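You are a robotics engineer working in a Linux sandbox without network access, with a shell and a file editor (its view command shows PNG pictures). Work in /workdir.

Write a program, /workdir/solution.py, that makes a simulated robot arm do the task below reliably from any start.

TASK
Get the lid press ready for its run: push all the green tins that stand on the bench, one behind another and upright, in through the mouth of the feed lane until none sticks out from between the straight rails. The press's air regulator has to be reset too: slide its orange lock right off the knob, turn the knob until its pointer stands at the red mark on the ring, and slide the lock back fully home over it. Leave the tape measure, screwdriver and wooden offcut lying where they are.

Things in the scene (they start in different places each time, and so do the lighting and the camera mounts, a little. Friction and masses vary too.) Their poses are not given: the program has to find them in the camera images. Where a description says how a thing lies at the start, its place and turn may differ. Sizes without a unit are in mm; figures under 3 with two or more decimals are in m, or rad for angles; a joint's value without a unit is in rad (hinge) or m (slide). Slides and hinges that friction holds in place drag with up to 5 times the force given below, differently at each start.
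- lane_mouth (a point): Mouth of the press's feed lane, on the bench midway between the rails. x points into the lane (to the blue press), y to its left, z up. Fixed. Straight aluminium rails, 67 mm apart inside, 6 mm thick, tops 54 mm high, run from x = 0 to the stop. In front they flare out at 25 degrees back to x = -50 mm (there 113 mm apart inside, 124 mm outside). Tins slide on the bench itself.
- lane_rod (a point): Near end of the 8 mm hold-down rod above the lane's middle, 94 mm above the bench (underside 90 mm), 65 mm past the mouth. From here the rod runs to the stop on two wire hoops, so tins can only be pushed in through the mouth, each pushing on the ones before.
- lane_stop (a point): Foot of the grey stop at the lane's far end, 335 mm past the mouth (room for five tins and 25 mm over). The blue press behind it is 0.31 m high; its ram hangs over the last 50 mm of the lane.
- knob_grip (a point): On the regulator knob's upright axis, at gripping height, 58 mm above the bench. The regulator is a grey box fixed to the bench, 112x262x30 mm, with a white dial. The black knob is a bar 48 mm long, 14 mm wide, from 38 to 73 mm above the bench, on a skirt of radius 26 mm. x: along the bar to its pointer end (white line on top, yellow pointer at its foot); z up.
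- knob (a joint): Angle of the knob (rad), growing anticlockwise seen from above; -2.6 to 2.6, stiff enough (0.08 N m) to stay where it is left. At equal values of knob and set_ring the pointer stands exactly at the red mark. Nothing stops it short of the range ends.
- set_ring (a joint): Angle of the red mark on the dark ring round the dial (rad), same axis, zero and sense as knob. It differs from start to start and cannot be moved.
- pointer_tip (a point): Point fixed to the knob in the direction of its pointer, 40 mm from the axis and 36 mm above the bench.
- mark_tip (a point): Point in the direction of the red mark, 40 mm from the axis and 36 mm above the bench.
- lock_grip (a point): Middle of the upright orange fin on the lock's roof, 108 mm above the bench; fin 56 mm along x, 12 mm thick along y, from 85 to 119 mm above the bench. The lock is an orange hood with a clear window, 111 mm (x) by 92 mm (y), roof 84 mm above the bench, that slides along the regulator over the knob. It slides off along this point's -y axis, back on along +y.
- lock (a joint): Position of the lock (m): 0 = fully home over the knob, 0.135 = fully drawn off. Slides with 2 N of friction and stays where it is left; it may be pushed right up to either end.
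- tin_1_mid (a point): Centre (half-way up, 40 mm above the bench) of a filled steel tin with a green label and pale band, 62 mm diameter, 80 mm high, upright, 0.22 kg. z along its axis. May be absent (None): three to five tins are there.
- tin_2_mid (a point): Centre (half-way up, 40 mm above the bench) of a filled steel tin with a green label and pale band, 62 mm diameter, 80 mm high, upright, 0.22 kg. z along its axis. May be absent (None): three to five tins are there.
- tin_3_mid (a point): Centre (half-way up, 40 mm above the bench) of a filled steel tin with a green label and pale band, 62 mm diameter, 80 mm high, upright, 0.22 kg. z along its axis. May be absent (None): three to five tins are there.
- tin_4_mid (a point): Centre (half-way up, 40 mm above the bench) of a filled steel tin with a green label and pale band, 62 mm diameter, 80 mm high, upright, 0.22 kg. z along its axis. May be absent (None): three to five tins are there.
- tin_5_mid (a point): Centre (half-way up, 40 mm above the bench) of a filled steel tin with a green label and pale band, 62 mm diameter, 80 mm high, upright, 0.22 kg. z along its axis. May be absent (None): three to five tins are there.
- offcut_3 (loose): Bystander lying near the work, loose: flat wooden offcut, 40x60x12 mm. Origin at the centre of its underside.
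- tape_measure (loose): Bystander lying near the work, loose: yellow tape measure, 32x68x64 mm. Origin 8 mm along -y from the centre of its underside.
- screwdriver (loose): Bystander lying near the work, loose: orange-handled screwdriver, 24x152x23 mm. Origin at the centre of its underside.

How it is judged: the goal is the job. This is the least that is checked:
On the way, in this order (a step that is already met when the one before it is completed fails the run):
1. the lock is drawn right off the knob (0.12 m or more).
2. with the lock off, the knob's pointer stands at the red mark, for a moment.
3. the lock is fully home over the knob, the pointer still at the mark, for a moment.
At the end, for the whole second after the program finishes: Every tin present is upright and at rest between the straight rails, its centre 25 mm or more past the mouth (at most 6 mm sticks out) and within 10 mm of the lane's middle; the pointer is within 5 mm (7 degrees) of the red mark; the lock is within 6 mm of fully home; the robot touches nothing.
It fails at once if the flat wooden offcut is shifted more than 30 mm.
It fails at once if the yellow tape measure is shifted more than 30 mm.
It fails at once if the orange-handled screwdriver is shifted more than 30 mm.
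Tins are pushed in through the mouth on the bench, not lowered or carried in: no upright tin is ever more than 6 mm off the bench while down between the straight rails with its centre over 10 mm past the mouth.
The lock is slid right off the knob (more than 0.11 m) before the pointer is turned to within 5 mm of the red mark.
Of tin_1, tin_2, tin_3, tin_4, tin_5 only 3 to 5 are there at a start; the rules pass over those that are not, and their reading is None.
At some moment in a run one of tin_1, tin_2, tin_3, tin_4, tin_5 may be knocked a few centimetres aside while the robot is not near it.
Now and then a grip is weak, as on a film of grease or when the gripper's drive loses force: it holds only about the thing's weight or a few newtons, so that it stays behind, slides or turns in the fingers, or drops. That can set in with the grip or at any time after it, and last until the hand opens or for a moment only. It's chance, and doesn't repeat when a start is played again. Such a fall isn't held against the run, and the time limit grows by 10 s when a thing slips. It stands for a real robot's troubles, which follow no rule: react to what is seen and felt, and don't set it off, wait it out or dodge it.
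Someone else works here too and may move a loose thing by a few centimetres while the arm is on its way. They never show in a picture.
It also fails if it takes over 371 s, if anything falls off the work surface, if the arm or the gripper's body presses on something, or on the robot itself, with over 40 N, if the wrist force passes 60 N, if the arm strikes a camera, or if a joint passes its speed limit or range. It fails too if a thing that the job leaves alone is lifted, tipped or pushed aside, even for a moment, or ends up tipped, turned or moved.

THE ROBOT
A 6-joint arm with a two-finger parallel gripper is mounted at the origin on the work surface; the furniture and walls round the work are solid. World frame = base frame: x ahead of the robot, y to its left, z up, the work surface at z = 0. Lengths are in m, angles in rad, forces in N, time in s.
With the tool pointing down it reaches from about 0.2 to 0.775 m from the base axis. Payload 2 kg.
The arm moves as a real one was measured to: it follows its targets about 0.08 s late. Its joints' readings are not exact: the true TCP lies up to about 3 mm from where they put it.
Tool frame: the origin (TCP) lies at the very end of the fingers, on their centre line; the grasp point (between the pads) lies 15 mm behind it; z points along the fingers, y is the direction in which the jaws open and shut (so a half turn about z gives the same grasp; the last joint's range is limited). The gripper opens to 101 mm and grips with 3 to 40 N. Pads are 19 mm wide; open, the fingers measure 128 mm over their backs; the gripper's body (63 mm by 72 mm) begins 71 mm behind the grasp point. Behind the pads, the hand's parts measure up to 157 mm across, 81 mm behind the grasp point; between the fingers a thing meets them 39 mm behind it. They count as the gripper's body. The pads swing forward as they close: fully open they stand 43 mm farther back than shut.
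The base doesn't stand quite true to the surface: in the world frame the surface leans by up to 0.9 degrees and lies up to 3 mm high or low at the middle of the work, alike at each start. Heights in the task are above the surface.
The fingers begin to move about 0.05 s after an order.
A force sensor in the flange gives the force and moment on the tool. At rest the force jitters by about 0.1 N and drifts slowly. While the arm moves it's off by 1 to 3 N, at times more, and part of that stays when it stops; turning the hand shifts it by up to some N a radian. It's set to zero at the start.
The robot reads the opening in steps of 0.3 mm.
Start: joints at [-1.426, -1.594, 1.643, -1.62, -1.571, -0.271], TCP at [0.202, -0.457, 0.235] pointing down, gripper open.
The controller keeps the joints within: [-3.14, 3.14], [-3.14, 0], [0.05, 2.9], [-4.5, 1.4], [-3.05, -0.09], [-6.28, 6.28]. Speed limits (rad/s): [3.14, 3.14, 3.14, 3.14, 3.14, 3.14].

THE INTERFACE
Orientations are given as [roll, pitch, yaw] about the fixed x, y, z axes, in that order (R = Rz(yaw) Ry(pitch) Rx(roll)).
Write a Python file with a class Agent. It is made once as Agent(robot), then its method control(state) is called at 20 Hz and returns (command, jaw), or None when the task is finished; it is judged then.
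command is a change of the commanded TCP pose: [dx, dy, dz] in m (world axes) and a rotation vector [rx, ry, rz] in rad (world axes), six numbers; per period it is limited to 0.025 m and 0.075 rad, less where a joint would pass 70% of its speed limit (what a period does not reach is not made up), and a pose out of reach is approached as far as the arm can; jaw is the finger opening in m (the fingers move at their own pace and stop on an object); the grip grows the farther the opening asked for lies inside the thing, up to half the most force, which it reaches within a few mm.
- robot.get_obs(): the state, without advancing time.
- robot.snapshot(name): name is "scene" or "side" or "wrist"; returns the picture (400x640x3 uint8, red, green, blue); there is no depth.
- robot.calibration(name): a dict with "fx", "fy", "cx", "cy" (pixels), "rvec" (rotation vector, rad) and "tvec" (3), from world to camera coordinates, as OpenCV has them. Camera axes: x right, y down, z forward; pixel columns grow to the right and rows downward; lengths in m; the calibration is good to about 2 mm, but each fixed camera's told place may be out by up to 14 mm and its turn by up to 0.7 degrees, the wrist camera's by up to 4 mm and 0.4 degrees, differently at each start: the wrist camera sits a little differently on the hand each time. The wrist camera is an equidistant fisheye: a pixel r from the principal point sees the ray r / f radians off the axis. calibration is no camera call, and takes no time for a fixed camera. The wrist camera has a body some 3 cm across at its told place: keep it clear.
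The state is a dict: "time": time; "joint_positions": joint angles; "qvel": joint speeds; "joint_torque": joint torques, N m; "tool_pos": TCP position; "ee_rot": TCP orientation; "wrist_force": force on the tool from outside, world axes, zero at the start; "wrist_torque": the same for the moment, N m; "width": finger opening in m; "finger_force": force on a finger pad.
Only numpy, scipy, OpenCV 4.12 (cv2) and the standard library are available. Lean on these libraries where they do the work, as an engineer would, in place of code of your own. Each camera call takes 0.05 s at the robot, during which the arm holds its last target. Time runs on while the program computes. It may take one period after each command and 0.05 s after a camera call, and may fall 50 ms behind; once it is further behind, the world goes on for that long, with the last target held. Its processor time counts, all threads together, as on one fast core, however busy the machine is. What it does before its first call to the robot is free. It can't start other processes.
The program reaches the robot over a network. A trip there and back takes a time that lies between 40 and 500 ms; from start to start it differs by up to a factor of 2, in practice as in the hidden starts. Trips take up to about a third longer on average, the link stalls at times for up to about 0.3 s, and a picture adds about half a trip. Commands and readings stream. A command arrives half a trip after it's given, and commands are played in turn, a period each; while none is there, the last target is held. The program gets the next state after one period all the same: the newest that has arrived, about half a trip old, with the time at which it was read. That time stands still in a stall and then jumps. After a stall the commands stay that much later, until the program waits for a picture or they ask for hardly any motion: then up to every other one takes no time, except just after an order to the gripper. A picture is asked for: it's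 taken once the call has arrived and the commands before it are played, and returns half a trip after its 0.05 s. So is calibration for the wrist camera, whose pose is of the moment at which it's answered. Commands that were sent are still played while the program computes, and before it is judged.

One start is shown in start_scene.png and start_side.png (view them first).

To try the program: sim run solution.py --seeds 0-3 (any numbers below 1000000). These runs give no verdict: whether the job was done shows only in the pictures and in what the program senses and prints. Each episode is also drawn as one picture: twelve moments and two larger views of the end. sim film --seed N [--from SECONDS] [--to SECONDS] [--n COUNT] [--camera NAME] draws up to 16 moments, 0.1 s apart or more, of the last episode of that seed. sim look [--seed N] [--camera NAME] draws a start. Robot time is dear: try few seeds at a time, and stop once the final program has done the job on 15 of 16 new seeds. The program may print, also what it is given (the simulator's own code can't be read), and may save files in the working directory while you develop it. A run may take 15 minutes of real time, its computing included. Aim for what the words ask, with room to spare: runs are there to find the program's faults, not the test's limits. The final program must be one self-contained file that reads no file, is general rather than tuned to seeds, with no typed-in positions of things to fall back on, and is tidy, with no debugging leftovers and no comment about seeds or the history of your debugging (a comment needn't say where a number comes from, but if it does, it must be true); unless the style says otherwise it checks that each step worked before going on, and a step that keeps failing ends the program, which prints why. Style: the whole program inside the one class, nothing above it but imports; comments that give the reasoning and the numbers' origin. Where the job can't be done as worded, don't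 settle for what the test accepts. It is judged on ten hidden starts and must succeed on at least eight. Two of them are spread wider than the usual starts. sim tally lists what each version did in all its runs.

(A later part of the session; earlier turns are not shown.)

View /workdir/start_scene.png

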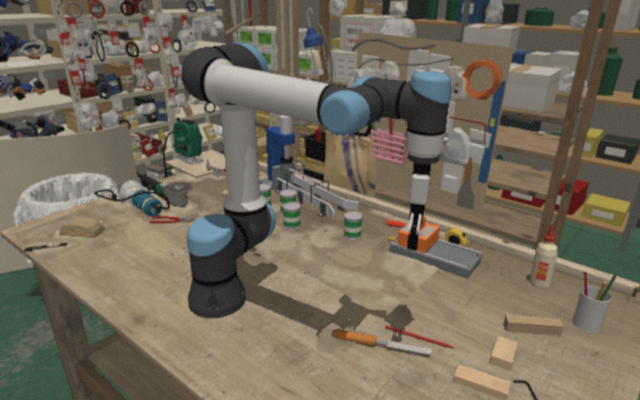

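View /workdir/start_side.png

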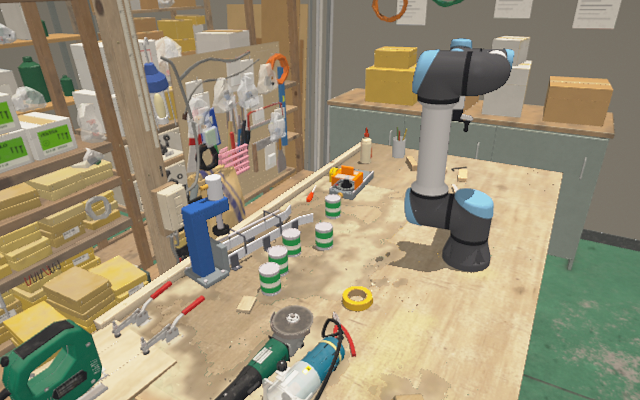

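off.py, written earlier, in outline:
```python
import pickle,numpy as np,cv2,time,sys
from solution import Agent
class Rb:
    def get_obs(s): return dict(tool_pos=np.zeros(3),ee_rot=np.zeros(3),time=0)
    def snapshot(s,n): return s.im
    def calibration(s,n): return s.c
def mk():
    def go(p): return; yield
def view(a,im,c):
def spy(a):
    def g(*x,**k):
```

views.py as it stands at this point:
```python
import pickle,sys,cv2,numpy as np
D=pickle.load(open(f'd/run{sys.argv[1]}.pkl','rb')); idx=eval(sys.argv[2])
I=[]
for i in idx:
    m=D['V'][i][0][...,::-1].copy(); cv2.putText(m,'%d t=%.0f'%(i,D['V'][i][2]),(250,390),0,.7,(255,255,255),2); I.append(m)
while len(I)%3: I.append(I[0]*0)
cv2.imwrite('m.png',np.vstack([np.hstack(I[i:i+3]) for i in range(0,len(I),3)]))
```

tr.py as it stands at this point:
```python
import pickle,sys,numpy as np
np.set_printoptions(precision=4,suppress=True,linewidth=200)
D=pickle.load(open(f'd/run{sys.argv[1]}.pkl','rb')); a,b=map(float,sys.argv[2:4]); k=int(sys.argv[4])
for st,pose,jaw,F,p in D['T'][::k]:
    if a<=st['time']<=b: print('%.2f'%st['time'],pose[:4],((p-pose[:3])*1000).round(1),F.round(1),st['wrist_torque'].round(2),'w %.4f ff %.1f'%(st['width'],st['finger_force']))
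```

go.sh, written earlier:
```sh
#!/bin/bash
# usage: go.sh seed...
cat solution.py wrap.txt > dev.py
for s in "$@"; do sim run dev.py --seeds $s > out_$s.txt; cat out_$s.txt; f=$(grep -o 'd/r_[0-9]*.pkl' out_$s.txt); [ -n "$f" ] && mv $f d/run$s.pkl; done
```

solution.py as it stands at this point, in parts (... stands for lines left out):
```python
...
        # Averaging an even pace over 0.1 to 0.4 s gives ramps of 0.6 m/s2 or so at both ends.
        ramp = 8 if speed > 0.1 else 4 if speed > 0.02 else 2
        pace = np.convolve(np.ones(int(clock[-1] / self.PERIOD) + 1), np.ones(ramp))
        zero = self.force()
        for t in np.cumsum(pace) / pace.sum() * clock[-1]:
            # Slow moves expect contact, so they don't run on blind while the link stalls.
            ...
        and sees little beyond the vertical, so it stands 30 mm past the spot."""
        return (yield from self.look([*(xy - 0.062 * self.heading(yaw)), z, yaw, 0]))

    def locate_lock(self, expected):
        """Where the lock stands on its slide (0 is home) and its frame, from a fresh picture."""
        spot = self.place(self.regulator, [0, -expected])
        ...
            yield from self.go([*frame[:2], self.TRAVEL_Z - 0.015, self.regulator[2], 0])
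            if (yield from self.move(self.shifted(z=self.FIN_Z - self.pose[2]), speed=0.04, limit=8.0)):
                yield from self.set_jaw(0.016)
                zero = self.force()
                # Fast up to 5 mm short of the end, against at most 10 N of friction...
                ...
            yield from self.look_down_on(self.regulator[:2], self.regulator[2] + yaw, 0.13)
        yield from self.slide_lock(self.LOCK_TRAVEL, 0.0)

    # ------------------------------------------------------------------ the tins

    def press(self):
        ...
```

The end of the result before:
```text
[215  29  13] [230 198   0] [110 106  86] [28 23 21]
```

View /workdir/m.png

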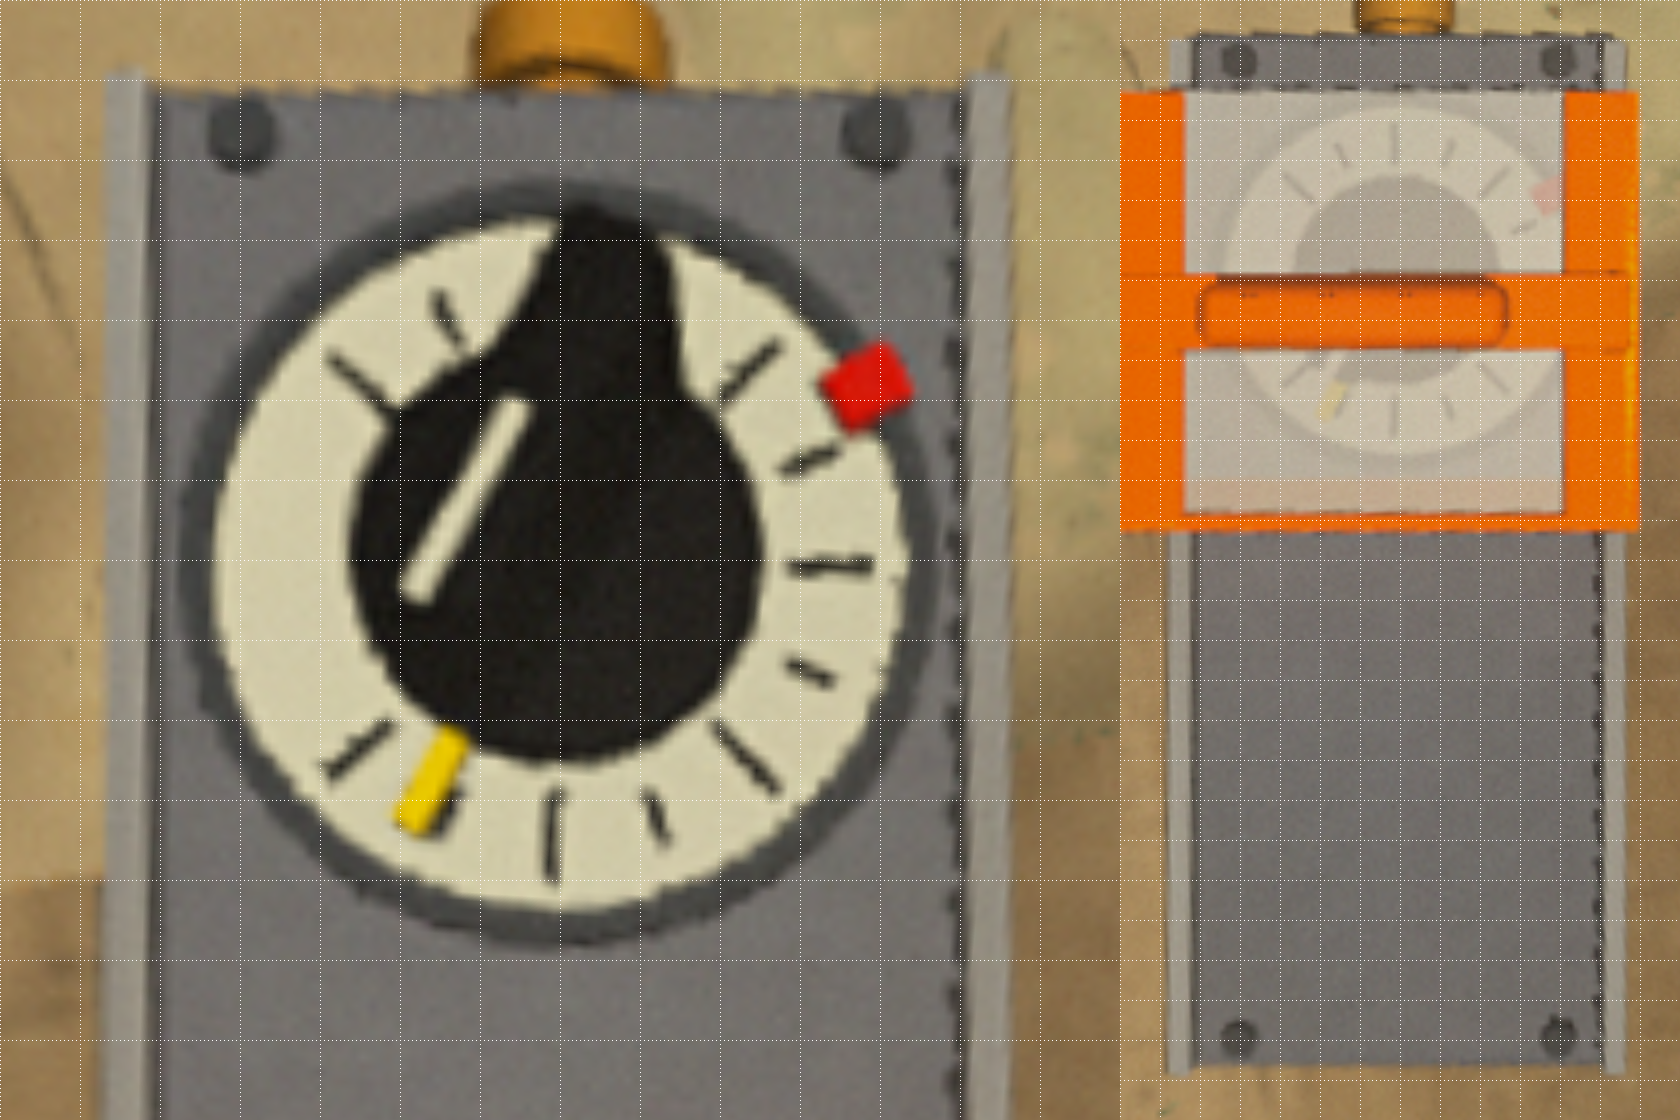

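```bash
cd /workdir; python3 - <<'E'
t=open('solution.py').read()
a=t.index('    def locate_lock'); b=t.index('    # ------------------------------------------------------------------ the tins')
t=t[:a]+'''    def locate_regulator(self):
        """The lock may start some way off home, so the frame (at the knob's axis, with the lock's
        axes) comes from the outline of the box, whose ends were read off pictures."""
        view = yield from self.look_down_on(self.regulator[:2], self.regulator[2], 0.17)
        sides = [((-0.045, -0.1965), (0.045, -0.1965), 0.030), ((0.048, 0.0615), (0.018, 0.0615), 0.030),
                 ((-0.018, 0.0615), (-0.048, 0.0615), 0.030), ((0.056, -0.18), (0.056, -0.08), 0.034),
                 ((-0.056, -0.08), (-0.056, -0.18), 0.034)]
        edges = [self.straight_edge(a, b, z, 15, "metal", 0.06, 0) for a, b, z in sides]
        lock = self.fit_lock([view], self.regulator)
        guesses = [[*self.place(lock, [0, travel]), lock[2]] for travel in (0, 0.008, 0.016, 0.024)]
        self.regulator, share = max((self.fit([view], guess, edges) for guess in guesses), key=lambda fit: fit[1])
        if share < 0.4:
            raise self.Failure("the regulator's box is not to be seen")

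    def locate_lock(self, expected):
        """Where the lock stands on its slide (0 is home) and its frame, from a fresh picture."""
        spot = self.place(self.regulator, [0, -expected])
        view = yield from self.look_down_on(spot, self.regulator[2], 0.17)
        travels = np.arange(-0.01, self.LOCK_TRAVEL + 0.01, 0.002)
        rim = np.array([[x, y, 0.084] for x in (-0.047, 0.047) for y in np.linspace(-0.045, 0.045, 19)])
        cover = self.sample(view, self.place(self.regulator, rim - travels[:, None, None] * [0, 1, 0]), "warm")[0]
        guess = self.place(self.regulator, [0, -travels[cover.mean(axis=1).argmax()]])
        frame = self.fit_lock([view], [*guess, self.regulator[2]])
        return -self.local(self.regulator, frame[:2])[1], frame

    def slide_lock(self, start, goal):
        """Slides the lock to one end. The fingers straddle the fin without gripping it, so one pad
        pushes it and an error in the slide's direction puts no side load on the arm."""
        way = self.heading(self.regulator[2] - np.pi / 2) * np.sign(goal - start)
        travel, frame = yield from self.locate_lock(start)
        for _ in range(4):
            self.jaw = 0.034
            yield from self.go([*frame[:2], self.TRAVEL_Z - 0.015, self.regulator[2], 0])
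            if (yield from self.move(self.shifted(z=self.FIN_Z - self.pose[2]), speed=0.03, limit=8.0)):
                yield from self.set_jaw(0.016)
                zero = self.force()
                # Briskly up to 5 mm short of the end (the pad first closes a 2 mm gap), against at
                # most 10 N of friction; then creeping, as the stop is some 7 N/mm stiff and is felt
                # a round trip late, until it adds 5 N to the drag.
                yield from self.move(self.shifted(*way * max(abs(goal - travel) - 0.003, 0)), speed=0.05, limit=22.0)
                yield from self.settle()
                drag = np.clip((zero - self.force())[:2] @ way, 2.0, 12.0)
                yield from self.move(self.shifted(*way * 0.012), speed=0.004,
                                     watch=lambda: (zero - self.force())[:2] @ way > drag + 5.0)
                self.jaw = 0.034
            yield from self.relieve()
            yield from self.set_jaw(0.034)
            travel, frame = yield from self.locate_lock(goal)
            if abs(travel - goal) < (0.006 if goal else 0.003):
                return
        raise self.Failure(f"the lock stays at {1000 * travel:.0f} mm and won't go to {1000 * goal:.0f} mm")

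    def read_dial(self):
        """Angles of the pointer and of the red mark from the regulator's x axis. The gap in the dial's
        scale, which the knob can't pass, faces -x, so their plain difference is the turn to make."""
        self.jaw = self.OPEN
        view = yield from self.look_down_on(self.regulator[:2], self.regulator[2], 0.12)
        view.clear[:245] = 1  # what is black up there is the knob
        # Radii read off pictures: white dial 43.3 mm, yellow pointer to 39 mm, red mark 39 to 48 mm.
        frame, share = self.fit([view], self.regulator, [self.round_edge(0.0433, 0.032, "bright", 0.3, 0)])
        if share < 0.5:
            raise self.Failure("the dial is not to be seen")
        self.regulator[:2] = frame[:2]
        angles = np.radians(np.arange(-180, 180, 0.25))

        def direction(radii, red):
            rings = np.array([np.c_[r * self.heading(angles), np.full(len(angles), 0.036)] for r in radii])
            colour, warm = self.sample(view, self.place(self.regulator, rings), "image", "warm")
            # Green is about 0.15 of red in the mark and 0.85 in the pointer.
            profile = np.mean(warm * ((colour[..., 1] < 0.5 * colour[..., 0]) == red), axis=0)
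            if profile.max() < 0.5:
                raise self.Failure(f"the {'red mark' if red else 'pointer'} is not to be seen")
            peak = angles[gaussian_filter1d(profile, 8).argmax()]
            return np.average(angles, weights=profile * (np.abs(angles - peak) < 0.2))

        return direction(np.linspace(0.029, 0.036, 8), False), direction(np.linspace(0.0425, 0.046, 5), True)

    def twist(self, angle):
        """Turns the gripped knob at 0.6 rad/s, giving way sideways so as to stay on its axis."""
        zero, zero_torque = self.free_force, self.state["wrist_torque"][2]
        pace = np.convolve(np.ones(int(abs(angle) / 0.6 / self.PERIOD) + 1), np.ones(6))
        for share in pace / pace.sum():
            load = (self.force() - zero)[:2]
            size = np.linalg.norm(load)
            # The knob needs 0.4 N m at most; much more is the end of its range.
            if size > 35.0 or abs(self.state["wrist_torque"][2] - zero_torque) > 1.2:
                return
            # 0.1 mm/s per N beyond the sensor's 3 N of error is stable at 7 N/mm and 1 s of delay.
            give = 1e-4 * self.PERIOD * load * max(0.0, 1 - 3.0 / max(size, 1e-6))
            yield self.step(self.pose + [*give, 0, share * angle, 0])

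    def set_knob(self):
        lag = 0.0  # by how much the bar trails the fingers, learnt from the last turn
        pointer, mark = yield from self.read_dial()
        for _ in range(6):
            error = mark - pointer
            if abs(error) < np.radians(2.0):
                return
            turn = error + np.sign(error) * lag
            # Of the grips half a turn apart, take the one that keeps the last joint mid-range.
            yaw = self.regulator[2] + pointer
            yaw -= np.pi * np.round((yaw + turn / 2 - self.regulator[2]) / np.pi)
            self.jaw = 0.04
            yield from self.go([*self.regulator[:2], 0.10, yaw, 0])
            if (yield from self.move(self.shifted(z=self.KNOB_Z - self.pose[2]), speed=0.04, limit=8.0)):
                yield from self.settle()
                self.free_force = self.force()
                yield from self.set_jaw(0.0)
                yield from self.twist(turn)
                yield from self.settle()
            else:
                yield from self.relieve()
            yield from self.set_jaw(0.04)
            yield from self.rise()
            before = pointer
            pointer, mark = yield from self.read_dial()
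            shortfall = abs(turn) - abs(pointer - before)
            if 0 < shortfall < 0.15:  # more than this is a slip, which says nothing about the next turn
                lag = shortfall
        if abs(mark - pointer) > np.radians(4.0):
            raise self.Failure(f"the pointer stays {np.degrees(mark - pointer):.0f} degrees from the mark")

    def reset_regulator(self):
        yield from self.locate_regulator()
        yield from self.slide_lock(0.0, self.LOCK_TRAVEL)
        yield from self.set_knob()
        yield from self.slide_lock(self.LOCK_TRAVEL, 0.0)

'''+t[b:]
t=t.replace('''    def twist(self, angle):''','''    def twist(self, angle, zero):''').replace('''zero, zero_torque = self.free_force, self.state["wrist_torque"][2]''','''zero_torque = self.state["wrist_torque"][2]''').replace("self.free_force = self.force()","zero = self.force()").replace("self.twist(turn)","self.twist(turn, zero)")
open('solution.py','w').write(t)
E
cat > t5.py <<'E'
from off import *
a,V,D=loadrun(1); spy(a)
def run(g):
    try: next(g)
    except StopIteration as e: return e.value
def use(i): a.robot.im,a.robot.c=D['V'][i][:2]
use(5); run(a.locate_regulator()); print(a.regulator,a.shares)
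use(6); print(run(a.locate_lock(0)))
use(7); print(run(a.locate_lock(0))); print(np.degrees(run(a.read_dial())),a.regulator,a.shares)
E
python3 t5.py && ./go.sh 1
```

```text
[ 0.49402855 -0.36478007 -0.14896489] [1.0, 0.95, 0.93, 0.35, 0.25]
(np.float64(0.006450184130495941), array([ 0.4928235 , -0.37112164, -0.14683256]))
(np.float64(0.13472581016234225), array([ 0.47410243, -0.4980242 , -0.14828842]))
[-117.85698666   28.07789237] [ 0.4935948  -0.36521738 -0.14896489] [1.0, 0.95, 0.93, 0.35, 0.25, 1.0, 1.0, 0.92]
seed 1: ran (215.6 s, 2.47 s of it while the program computed)
  peaks (forces smoothed over 0.04 s; joint_speed as a share of its limit): {'wrist_N': 22.45, 'joint_speed': 0.46}; upsets: ['tin_3 knocked at 41.4 s']
  printed:
    12.3 cal [ 0.0022 -0.0009 -0.0004  0.0014  0.0016  0.0006] [ 0.0017 -0.0114  0.    ] [ 0.      0.     -0.0063] bias [ 4.1042 -0.5435  0.    ] 
     lane [0.629  0.0801 1.5668] reg [ 0.4928 -0.3708 -0.1481] tins [ 0.4476 -0.1435  0.4965  0.1301  0.4432  0.038   0.3827  0.3777  0.4478  0.4754]
    18.2 lock v6 0.0063 [ 0.493  -0.371  -0.1466]
    26.8   cut [ 0.473  -0.5033  0.097  -0.1496  0.    ] F [-2.4 17.4  9.3] w 0.0162 0.004
    28.7 lock v7 0.1349 [ 0.474  -0.4982 -0.1486]
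    30.6 dial v8 -2.0616 0.4999
    44.5 dial v9 0.474 0.5009
    46.4 lock v10 0.1351 [ 0.4743 -0.4981 -0.1467]
    55.2   cut [ 0.4953 -0.3592  0.097  -0.1496  0.    ] F [-3.6 -9.7 -8.9] w 0.0162 0.004
    56.8 lock v11 0.0001 [ 0.4937 -0.3646 -0.1456]
    61.8 mouth v13 None left 5
    63.8 pick [0.4432 0.038 ] [0.4432 0.038  0.12   1.5678] False 0.1008 0.0
    65.6 mouth v15 None left 4
    72.5 pick [ 0.4476 -0.1435] [ 0.4472 -0.1433  0.048   1.5678] True 0.0613 20.7
    81.4 mouth v18 [-0.0451 -0.    ] left 3
    92.0 mouth v19 [ 0.0422 -0.0001] left 3
    98.5 pick [0.4965 0.1301] [0.4958 0.1298 0.048  1.5678] True 0.0613 21.3
    107.6 mouth v22 [-0.0449  0.0002] left 3
    118.0 mouth v23 [ 0.0423 -0.    ] left 3
    124.7 pick [0.407  0.0954] [0.4053 0.0952 0.048  1.5678] True 0.0613 20.2
    134.0 mouth v26 [-0.0452  0.0001] left 2
    144.5 mouth v27 [ 0.0421 -0.0001] left 2
    152.1 pick [0.3827 0.3777] [0.382  0.3777 0.048  1.5678] True 0.0613 21.8
    164.2 mouth v30 [-0.0449  0.0004] left 1
    174.6 mouth v31 [ 0.0419 -0.0001] left 1
    182.5 pick [0.4478 0.4754] [0.4477 0.4758 0.048  1.5678] True 0.0611 23.4
    194.9 mouth v34 [-0.0444  0.0006] left 0
    206.0 mouth v35 [0.0419 0.0001] left 0
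    Done: regulator reset and all tins in the lane.
    LOG d/r_1799223431.pkl
seed 1 drawn, picture: /workdir/pics/film_6_1.png
1 run
```

View /workdir/pics/film_6_1.png

```bash
cd /workdir; python3 views.py 1 "[9,11,13,14,17,18,19,33,35,36,37,38]"; python3 tr.py 1 35 43 4; echo;  python3 tr.py 1 182 204 5
```

View /workdir/m.png

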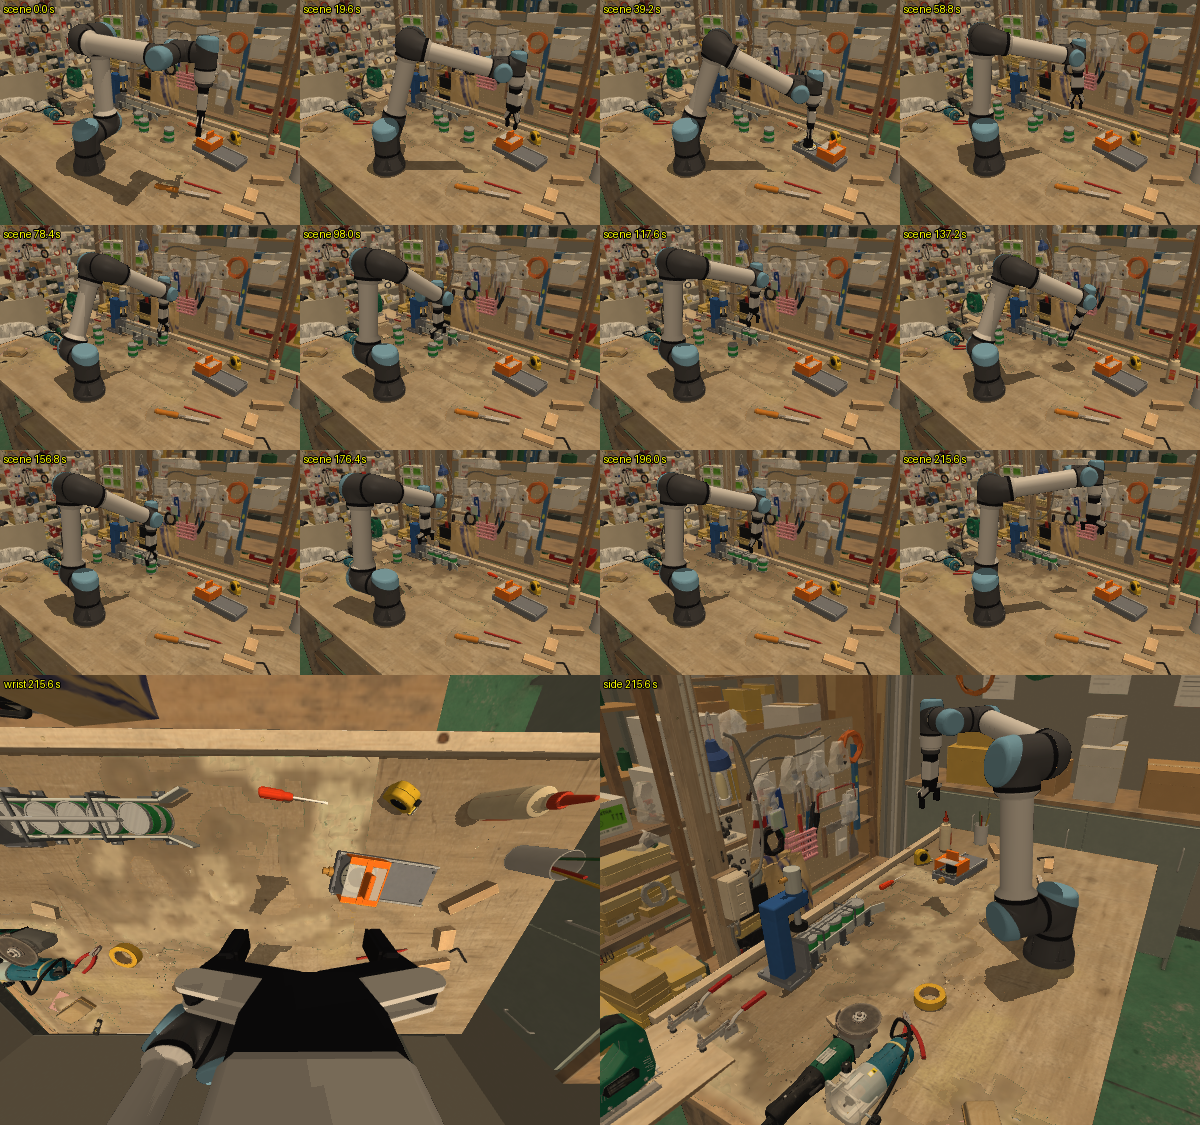

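```text
35.16 [ 0.4937 -0.3644  0.0578 -2.2112] [-0.   0.  12.8] [-2.   2.7  0.7] [-0.02  0.04 -0.04] w 0.0400 ff 0.0
35.35 [ 0.4937 -0.3644  0.0499 -2.2112] [-0.  -0.  13.1] [-2.   3.   0.3] [-0.01  0.06 -0.04] w 0.0400 ff 0.0
35.56 [ 0.4937 -0.3644  0.045  -2.2112] [-0.  -0.   9.8] [-1.5  3.2  0.6] [ 0.01  0.05 -0.03] w 0.0400 ff 0.0
35.73 [ 0.4937 -0.3644  0.045  -2.2112] [-0.   0.   3.4] [-2.3  3.1  0.7] [-0.01  0.05 -0.04] w 0.0400 ff 0.0
35.97 [ 0.4937 -0.3644  0.045  -2.2112] [-0.  0. -0.] [-2.   3.2  0.7] [-0.01  0.05 -0.04] w 0.0400 ff 0.0
36.16 [ 0.4937 -0.3644  0.045  -2.2112] [ 0.  0. -0.] [-1.9  3.5  0.9] [-0.01  0.03 -0.04] w 0.0400 ff 0.0
36.35 [ 0.4937 -0.3644  0.045  -2.2112] [ 0.  0. -0.] [-2.1  3.4  0.7] [-0.02  0.05 -0.04] w 0.0233 ff 0.0
36.55 [ 0.4937 -0.3644  0.045  -2.2112] [ 0.1 -0.1  0.2] [-1.6  3.1  1.9] [-0.05 -0.15 -0.25] w 0.0133 ff 19.5
36.74 [ 0.4937 -0.3644  0.045  -2.1616] [ 0.1 -0.1  0.2] [-1.3  2.9  1.9] [-0.05 -0.17 -0.26] w 0.0133 ff 19.5
36.94 [ 0.4937 -0.3644  0.045  -2.0474] [ 0.1 -0.1  0.2] [-1.6  3.4  2.2] [-0.03 -0.16 -0.34] w 0.0133 ff 20.5
37.15 [ 0.4937 -0.3644  0.045  -1.9283] [ 0.1 -0.1  0.2] [-0.8  3.3  1.5] [-0.02 -0.17 -0.36] w 0.0133 ff 20.5
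37.34 [ 0.4937 -0.3644  0.045  -1.8091] [ 0.1 -0.1  0.2] [-0.9  4.   1.6] [-0.   -0.14 -0.35] w 0.0133 ff 20.6
37.56 [ 0.4937 -0.3644  0.045  -1.69  ] [ 0.1 -0.1  0.2] [-1.2  4.2  1.9] [-0.01 -0.17 -0.35] w 0.0133 ff 20.6
37.76 [ 0.4937 -0.3644  0.045  -1.5709] [ 0.1 -0.1  0.2] [-0.7  3.2  1.3] [-0.02 -0.15 -0.33] w 0.0133 ff 20.6
37.96 [ 0.4937 -0.3644  0.045  -1.4517] [ 0.1 -0.1  0.2] [-1.5  3.8  2.1] [-0.02 -0.14 -0.35] w 0.0133 ff 20.6
38.16 [ 0.4937 -0.3644  0.045  -1.3326] [ 0.1 -0.1  0.2] [-1.6  3.8  1.7] [-0.02 -0.15 -0.34] w 0.0133 ff 20.6
38.37 [ 0.4937 -0.3644  0.045  -1.2134] [ 0.1 -0.1  0.2] [-1.1  3.   2.8] [-0.02 -0.17 -0.33] w 0.0133 ff 20.6
38.56 [ 0.4937 -0.3644  0.045  -1.0943] [ 0.1 -0.1  0.2] [-0.6  4.4  1.7] [-0.01 -0.16 -0.32] w 0.0133 ff 20.6
38.73 [ 0.4937 -0.3644  0.045  -0.9752] [ 0.1 -0.1  0.2] [-1.2  3.8  2.3] [-0.02 -0.18 -0.31] w 0.0133 ff 20.6
38.92 [ 0.4937 -0.3644  0.045  -0.856 ] [ 0.1 -0.1  0.2] [-1.5  3.6  1.7] [-0.03 -0.18 -0.31] w 0.0133 ff 20.6
38.92 [ 0.4937 -0.3644  0.045  -0.7369] [ 0.1 -0.1  0.2] [-1.5  3.6  1.7] [-0.03 -0.18 -0.31] w 0.0133 ff 20.6
39.37 [ 0.4937 -0.3644  0.045  -0.6177] [ 0.1 -0.1  0.2] [-1.4  4.   2.1] [-0.03 -0.17 -0.3 ] w 0.0133 ff 20.5
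39.56 [ 0.4937 -0.3644  0.045  -0.4986] [ 0.1 -0.1  0.2] [-1.6  3.4  2.2] [-0.04 -0.17 -0.3 ] w 0.0133 ff 20.5
39.77 [ 0.4937 -0.3644  0.045  -0.3795] [ 0.1 -0.1  0.2] [-1.   4.1  2.2] [-0.01 -0.19 -0.26] w 0.0133 ff 20.5
39.95 [ 0.4937 -0.3644  0.045  -0.2603] [ 0.1 -0.1  0.2] [-1.2  3.   1.7] [ 0.   -0.19 -0.29] w 0.0133 ff 20.5
40.16 [ 0.4937 -0.3644  0.045  -0.1412] [ 0.1 -0.1  0.2] [-1.6  4.4  2.4] [-0.01 -0.18 -0.27] w 0.0133 ff 20.5
40.35 [ 0.4937 -0.3644  0.045  -0.022 ] [ 0.1 -0.1  0.2] [-1.7  3.5  2.6] [-0.01 -0.19 -0.24] w 0.0133 ff 20.5
40.57 [ 0.4937 -0.3644  0.045   0.0971] [ 0.1 -0.1  0.2] [-1.7  3.5  1.7] [ 0.01 -0.19 -0.26] w 0.0133 ff 20.6
40.77 [ 0.4937 -0.3644  0.045   0.2162] [ 0.1 -0.1  0.2] [-1.5  4.7  1.8] [ 0.04 -0.16 -0.25] w 0.0133 ff 20.6
40.96 [ 0.4937 -0.3644  0.045   0.3205] [ 0.1 -0.1  0.2] [-1.5  3.7  2.5] [ 0.04 -0.15 -0.24] w 0.0133 ff 20.6
41.13 [ 0.4937 -0.3644  0.045   0.3503] [ 0.1 -0.1  0.2] [-1.2  3.7  2.3] [ 0.03 -0.15 -0.24] w 0.0133 ff 20.6
41.34 [ 0.4937 -0.3644  0.045   0.3503] [ 0.1 -0.1  0.2] [-1.4  3.7  2.4] [ 0.05 -0.13 -0.22] w 0.0133 ff 20.6
41.46 [ 0.4937 -0.3644  0.045   0.3503] [ 0.1 -0.1  0.2] [-2.2  3.5  3.5] [ 0.04 -0.13 -0.21] w 0.0133 ff 20.6
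41.77 [ 0.4937 -0.3644  0.045   0.3503] [ 0.1 -0.1  0.2] [-2.1  3.4  2.2] [ 0.05 -0.13 -0.21] w 0.0133 ff 20.5
41.96 [ 0.4937 -0.3644  0.045   0.3503] [ 0.1 -0.1  0.2] [-2.   3.6  2.3] [ 0.04 -0.13 -0.22] w 0.0133 ff 20.5
42.16 [ 0.4937 -0.3644  0.045   0.3503] [-0. -0. -0.] [-2.9  3.4  0.7] [ 0.03 -0.01  0.09] w 0.0312 ff 0.0
42.36 [ 0.4937 -0.3644  0.0537  0.3503] [-0.  -0.  -8.8] [-2.8  3.5  0.7] [ 0.02 -0.01  0.09] w 0.0400 ff 0.0
42.56 [ 0.4937 -0.3644  0.0858  0.3503] [ -0.1   0.1 -39.9] [-3.1  3.8 -0.4] [0.03 0.01 0.11] w 0.0400 ff 0.0
42.73 [ 0.4937 -0.3644  0.1281  0.3503] [ -0.2   0.1 -68.3] [-2.9  3.9  0.1] [0.02 0.01 0.09] w 0.0400 ff 0.0
42.94 [ 0.4937 -0.3644  0.1485  0.3503] [ -0.1   0.1 -51.1] [-3.   3.5 -0.5] [0.03 0.01 0.1 ] w 0.0400 ff 0.0

182.04 [0.4477 0.4758 0.048  1.5678] [0. 0. 0.] [-2.5  3.3  0.9] [0.05 0.03 0.09] w 0.0971 ff 0.0
182.29 [0.4477 0.4758 0.048  1.5678] [-0. -0. -0.] [-2.4  3.1  0.9] [0.05 0.03 0.08] w 0.0693 ff 0.0
182.54 [0.4477 0.4758 0.0489 1.5678] [ 0.2  0.1 -0.6] [-2.9  3.6  3.3] [ 0.09 -0.02  0.1 ] w 0.0611 ff 23.4
182.77 [0.4477 0.4758 0.0642 1.5678] [  0.2   0.1 -15.9] [-2.3  3.4  3.4] [ 0.07 -0.02  0.1 ] w 0.0611 ff 23.4
183.03 [0.4477 0.4758 0.0813 1.5678] [ -0.2  -0.1 -24. ] [-2.8  3.1 -1.9] [0.05 0.02 0.09] w 0.0611 ff 23.1
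183.30 [0.449  0.4719 0.084  1.5678] [-1.4  3.8 -7.5] [-2.6  3.8 -1.9] [0.04 0.05 0.07] w 0.0611 ff 23.1
183.53 [0.45   0.4515 0.084  1.5678] [-2.  23.3 -0.1] [-2.6  3.9 -2.2] [0.09 0.04 0.1 ] w 0.0611 ff 23.1
183.79 [0.4504 0.4241 0.084  1.5678] [-0.6 35.9 -0.3] [-2.2  3.9 -1. ] [0.12 0.04 0.09] w 0.0611 ff 23.1
184.05 [0.4641 0.401  0.084  1.5678] [-14.1  31.2  -0.2] [-3.5  4.1 -2.2] [0.04 0.04 0.08] w 0.0611 ff 23.1
184.28 [0.4834 0.3816 0.084  1.5678] [-26.1  27.   -0.1] [-2.7  3.  -1.4] [0.01 0.08 0.09] w 0.0611 ff 23.1
184.51 [0.5015 0.361  0.084  1.5678] [-27.2  29.6  -0.2] [-2.9  4.8 -1.1] [0.06 0.02 0.07] w 0.0611 ff 23.1
184.78 [0.505  0.3341 0.084  1.5678] [-9.7 34.9 -0.2] [-2.8  3.4 -1.7] [ 0.07 -0.01  0.07] w 0.0611 ff 23.1
185.03 [0.505  0.3067 0.084  1.5678] [-0.3 38.3 -0.3] [-1.8  3.3 -1.1] [0.03 0.   0.09] w 0.0611 ff 23.1
185.29 [0.505  0.2792 0.084  1.5678] [-0.1 36.6 -0.2] [-2.6  3.4 -2.2] [0.02 0.01 0.1 ] w 0.0611 ff 23.1
185.54 [0.505  0.2518 0.084  1.5678] [-0.1 36.6 -0.2] [-3.2  3.9 -1.7] [0.05 0.04 0.09] w 0.0611 ff 23.1
185.78 [0.505  0.2244 0.084  1.5678] [-0.1 38.4 -0.2] [-1.8  4.4 -2.1] [0.06 0.   0.1 ] w 0.0611 ff 23.1
186.05 [0.505  0.1969 0.084  1.5678] [-0.1 35.7 -0.2] [-2.5  5.  -2.6] [0.04 0.01 0.08] w 0.0611 ff 23.1
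186.29 [0.505  0.1695 0.084  1.5678] [-0.1 36.6 -0.2] [-3.   4.7 -0.8] [0.06 0.03 0.09] w 0.0611 ff 23.1
186.53 [0.505  0.142  0.084  1.5678] [-0.1 38.4 -0.2] [-2.5  4.1 -1.6] [0.04 0.03 0.08] w 0.0611 ff 23.1
186.80 [0.505  0.1146 0.084  1.5678] [-0.1 35.7 -0.2] [-3.3  2.7 -1.2] [0.04 0.03 0.07] w 0.0611 ff 23.1
187.04 [0.505  0.0872 0.084  1.5678] [-0.1 36.6 -0.2] [-1.4  3.9 -1.3] [0.06 0.04 0.09] w 0.0611 ff 23.1
187.29 [0.505  0.0597 0.084  1.5678] [-0.1 36.6 -0.2] [-2.9  3.7 -1.2] [0.05 0.02 0.07] w 0.0611 ff 23.1
187.53 [0.505  0.0323 0.084  1.5678] [-0.1 38.5 -0.2] [-2.4  4.8 -0.6] [0.05 0.03 0.09] w 0.0611 ff 23.1
187.79 [0.509  0.0054 0.084  1.5678] [-4.1 36.  -0.2] [-2.5  4.3 -0.4] [0.04 0.02 0.09] w 0.0611 ff 23.1
188.04 [ 0.526  -0.0159  0.084   1.5678] [-19.9  30.1  -0.2] [-2.   3.7 -1.8] [0.01 0.1  0.07] w 0.0611 ff 23.1
188.30 [ 0.5491 -0.0296  0.084   1.5678] [-28.9  19.7  -0.1] [-2.6  3.9 -1.7] [0.02 0.05 0.1 ] w 0.0611 ff 23.1
188.54 [ 0.5765 -0.03    0.084   1.5678] [-36.2   3.2  -0.2] [-2.8  2.7 -1.3] [-0.05  0.08  0.1 ] w 0.0611 ff 23.1
188.79 [ 0.602  -0.0222  0.084   1.5678] [-34.8  -7.8  -0.2] [-2.3  2.6 -1.1] [0.04 0.03 0.1 ] w 0.0611 ff 23.1
189.04 [ 0.6215 -0.0029  0.084   1.5678] [-27.4 -24.   -0.2] [-2.   2.9 -0.5] [-0.06 -0.01  0.09] w 0.0611 ff 23.1
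189.30 [0.63   0.0216 0.084  1.5678] [-14.2 -30.6  -0.2] [-2.2  2.8 -1.9] [0.03 0.01 0.09] w 0.0611 ff 23.1
189.53 [0.6294 0.0353 0.084  1.5678] [ -0.5 -23.   -0.2] [-2.   2.7 -1.4] [ 0.04 -0.06  0.07] w 0.0611 ff 23.1
189.79 [0.6293 0.036  0.084  1.5678] [ 0.2 -3.5 -0.2] [-2.4  3.8 -2.4] [0.09 0.02 0.08] w 0.0611 ff 23.1
189.98 [0.6293 0.036  0.083  1.5678] [-0.1  0.   0.8] [-2.   3.1 -1.7] [0.03 0.03 0.08] w 0.0611 ff 23.1
190.29 [0.6293 0.036  0.0802 1.5678] [-0.1  0.   3.3] [-1.7  3.  -1.7] [0.05 0.02 0.06] w 0.0611 ff 23.1
190.55 [0.6293 0.036  0.0767 1.5678] [-0.1  0.   4.1] [-2.6  3.5 -1.8] [0.05 0.04 0.09] w 0.0611 ff 23.1
190.80 [0.6293 0.036  0.0733 1.5678] [-0.1  0.   4.1] [-3.   4.1 -1.8] [0.04 0.04 0.07] w 0.0611 ff 23.1
191.04 [0.6293 0.036  0.0698 1.5678] [-0.2  0.   4.2] [-2.   4.  -1.2] [0.04 0.02 0.1 ] w 0.0611 ff 23.1
191.28 [0.6293 0.036  0.0663 1.5678] [-0.2  0.   4.3] [-2.2  3.2 -1. ] [0.04 0.02 0.08] w 0.0611 ff 23.1
191.54 [0.6293 0.036  0.0629 1.5678] [-0.2  0.   4.2] [-2.9  2.8 -0.9] [0.04 0.02 0.1 ] w 0.0611 ff 23.1
191.80 [0.6293 0.036  0.0594 1.5678] [-0.2  0.   4.1] [-2.   3.4 -2. ] [0.04 0.02 0.07] w 0.0611 ff 23.1
192.03 [0.6293 0.036  0.056  1.5678] [-0.2  0.   4.4] [-2.1  3.4 -1.2] [0.05 0.02 0.08] w 0.0611 ff 23.1
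192.29 [0.6293 0.036  0.0525 1.5678] [-0.2  0.   4.2] [-2.6  3.1 -0.8] [0.06 0.03 0.08] w 0.0611 ff 23.1
192.54 [0.6293 0.036  0.049  1.5678] [-0.2  0.   4.2] [-2.6  3.2 -1. ] [0.05 0.03 0.09] w 0.0611 ff 23.1
192.77 [0.6293 0.036  0.048  1.5678] [-0.2  0.   2.1] [-2.5  4.1 -1.2] [0.04 0.03 0.1 ] w 0.0611 ff 23.1
193.05 [0.6293 0.036  0.048  1.5678] [-0.   0.  -0.1] [-2.6  3.9  1. ] [0.05 0.06 0.08] w 0.0747 ff 0.0
193.27 [0.6293 0.036  0.048  1.5678] [-0. -0. -0.] [-2.4  3.6  0.7] [0.07 0.02 0.09] w 0.0971 ff 0.0
193.55 [0.6293 0.036  0.0704 1.5678] [ -0.   -0.  -22.4] [-2.4  3.7  0.5] [0.05 0.03 0.08] w 0.1008 ff 0.0
193.78 [0.6293 0.036  0.1257 1.5678] [ -0.2   0.  -66.6] [-2.2  3.4 -1.4] [0.04 0.02 0.1 ] w 0.1008 ff 0.0
194.03 [0.5943 0.0414 0.15   1.5678] [ 35.   -5.4 -44.4] [-1.9  4.  -0.8] [0.02 0.02 0.08] w 0.1008 ff 0.0
194.28 [0.5441 0.049  0.15   1.5678] [ 70.  -10.8  -0.1] [-1.7  2.3  0.7] [ 0.02 -0.06  0.06] w 0.1008 ff 0.0
194.54 [0.5294 0.0513 0.15   1.5678] [27.  -4.1  0.2] [-3.1  4.   0.1] [0.06 0.15 0.07] w 0.1008 ff 0.0
194.79 [0.5294 0.0513 0.15   1.5678] [ 1.1 -0.1  0.1] [-2.9  2.8  0.5] [0.04 0.13 0.08] w 0.1008 ff 0.0
195.57 [0.5369 0.0462 0.15   1.5678] [-7.5  5.1 -0. ] [-1.8  3.3  0.3] [0.05 0.04 0.08] w 0.1008 ff 0.0
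195.82 [0.5746 0.0209 0.15   1.5678] [-40.5  27.5   0. ] [-3.2  5.   0.3] [0.11 0.15 0.1 ] w 0.0917 ff 0.0
196.07 [ 0.6248 -0.0129  0.15    1.5678] [-65.8  44.8   0.2] [-4.   5.5  0.1] [-0.04  0.14  0.1 ] w 0.0588 ff 0.0
196.32 [ 0.6286 -0.0154  0.1091  1.5678] [-20.5  14.1  41. ] [-2.9  3.  -1. ] [-0.48  0.    0.07] w 0.0216 ff 0.0
196.55 [ 0.6286 -0.0154  0.1     1.5678] [-0.  -0.5 24.2] [-3.   1.8 -0.5] [-0.62 -0.01  0.07] w 0.0000 ff 0.0
196.83 [ 0.6286 -0.0154  0.1     1.5678] [-0.2  0.1  0. ] [-2.3  2.2  0. ] [-0.6   0.    0.06] w -0.0000 ff 0.0
197.08 [ 0.6286 -0.0154  0.094   1.5678] [-0. -0.  6.] [-2.1  2.4  0.1] [-0.58 -0.    0.05] w -0.0000 ff 0.0
197.32 [ 0.6286 -0.0154  0.0819  1.5678] [ 0.1 -0.  15.8] [-2.3  2.   0.6] [-0.57 -0.    0.07] w -0.0000 ff 0.0
197.57 [ 0.6286 -0.0154  0.0699  1.5678] [-0.   0.  16.1] [-2.4  2.7  0.8] [-0.59  0.01  0.07] w -0.0000 ff 0.0
197.83 [ 0.6286 -0.0154  0.0579  1.5678] [-0.  -0.  15.6] [-2.5  2.   0.4] [-0.58  0.01  0.07] w -0.0000 ff 0.0
198.07 [ 0.6286 -0.0154  0.0458  1.5678] [-0.  0. 16.] [-2.1  2.5 -0.3] [-0.57  0.02  0.09] w -0.0000 ff 0.0
198.31 [ 0.6286 -0.0154  0.0356  1.5678] [-0. -0. 15.] [-2.3  2.5  0.1] [-0.6   0.    0.07] w -0.0000 ff 0.0
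198.54 [ 0.6286 -0.0154  0.035   1.5678] [-0.   0.   4.5] [-2.3  2.2 -0.4] [-0.59 -0.    0.08] w -0.0000 ff 0.0
198.82 [ 0.6286 -0.015   0.035   1.5678] [-0.  -0.4 -0. ] [-2.   2.6  0.4] [-0.59 -0.02  0.07] w -0.0000 ff 0.0
199.07 [ 0.6286 -0.0077  0.035   1.5678] [-0.1 -7.7 -0. ] [-2.2  2.2  0.6] [-0.59  0.01  0.06] w -0.0000 ff 0.0
199.33 [0.6287 0.0009 0.035  1.5678] [ -0.1 -11.2  -0. ] [-1.8  2.4 -0.1] [-0.57  0.01  0.06] w -0.0000 ff 0.0
199.57 [0.6288 0.0095 0.035  1.5678] [ -0.1 -11.8  -0. ] [-1.9  1.9  0.2] [-0.65 -0.    0.07] w -0.0000 ff 0.1
199.82 [0.6289 0.0181 0.035  1.5678] [ -0.1 -11.8  -0. ] [-2.   1.7  0.2] [-0.69  0.01  0.07] w -0.0000 ff 0.2
200.06 [0.629  0.0267 0.035  1.5678] [ -0.1 -13.3  -0. ] [-2.9  1.6  0.1] [-0.73  0.    0.08] w -0.0000 ff 0.2
200.32 [0.6291 0.0353 0.035  1.5678] [ -0.1 -12.9  -0. ] [-2.7 -1.9  0.6] [-1.72 -0.    0.06] w 0.0000 ff 1.8
200.44 [0.6291 0.0422 0.035  1.5678] [ -0.1 -15.9  -0. ] [-2.8 -0.8 -0.3] [-1.38  0.01  0.07] w 0.0000 ff 1.3
200.81 [0.6292 0.0491 0.035  1.5678] [ -0.1 -13.5  -0. ] [-2.6 -1.6  0.2] [-1.6   0.01  0.05] w 0.0000 ff 1.6
201.07 [0.6293 0.0577 0.035  1.5678] [ -0.1 -14.9  -0. ] [-2.3 -1.5  0.7] [-1.5   0.01  0.04] w 0.0000 ff 1.5
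201.11 [0.6293 0.0611 0.035  1.5678] [ -0.1 -17.3  -0. ] [-2.5 -0.5  0.7] [-1.42 -0.    0.07] w 0.0000 ff 1.4
201.58 [0.6294 0.0663 0.035  1.5678] [-0.  -7.9 -0. ] [-2.5 -0.8 -0.8] [-1.41  0.01  0.06] w 0.0000 ff 1.3
201.81 [0.6294 0.0736 0.035  1.5678] [ -0.  -11.4  -0. ] [-2.7 -1.2  0.2] [-1.47  0.02  0.06] w 0.0000 ff 1.4
202.07 [0.6294 0.0761 0.035  1.5678] [ 0.  -6.8 -0. ] [-1.9 -0.4  0.2] [-1.36  0.02  0.06] w 0.0000 ff 1.3
202.14 [0.6295 0.0778 0.035  1.5678] [ 0.  -6.2 -0. ] [-2.1 -0.2  0.9] [-1.28  0.01  0.06] w 0.0000 ff 1.2
202.54 [0.6295 0.0808 0.035  1.5678] [ 0.1 -5.4 -0. ] [-2.2 -0.5  0.2] [-1.42  0.03  0.07] w 0.0000 ff 1.4
202.80 [0.6295 0.0837 0.035  1.5678] [ 0.1 -5.9 -0. ] [-2.7 -1.   0.6] [-1.41  0.02  0.08] w 0.0000 ff 1.4
203.07 [0.6295 0.084  0.035  1.5678] [ 0.1 -3.  -0. ] [-2.3 -0.7  0.4] [-1.37  0.    0.06] w 0.0000 ff 1.3
203.31 [0.6295 0.084  0.035  1.5678] [ 0.1 -0.5 -0. ] [-2.5 -0.6  0.1] [-1.31 -0.    0.06] w 0.0000 ff 1.3
203.58 [0.6295 0.0827 0.0353 1.5678] [ 0.   0.9 -0.3] [-2.4 -0.6  0.2] [-1.38  0.02  0.06] w 0.0000 ff 1.3
203.81 [0.6295 0.0695 0.0397 1.5678] [ 0.1 13.8 -4.7] [-2.1  0.8 -0.4] [-0.95  0.01  0.07] w 0.0000 ff 0.7
```

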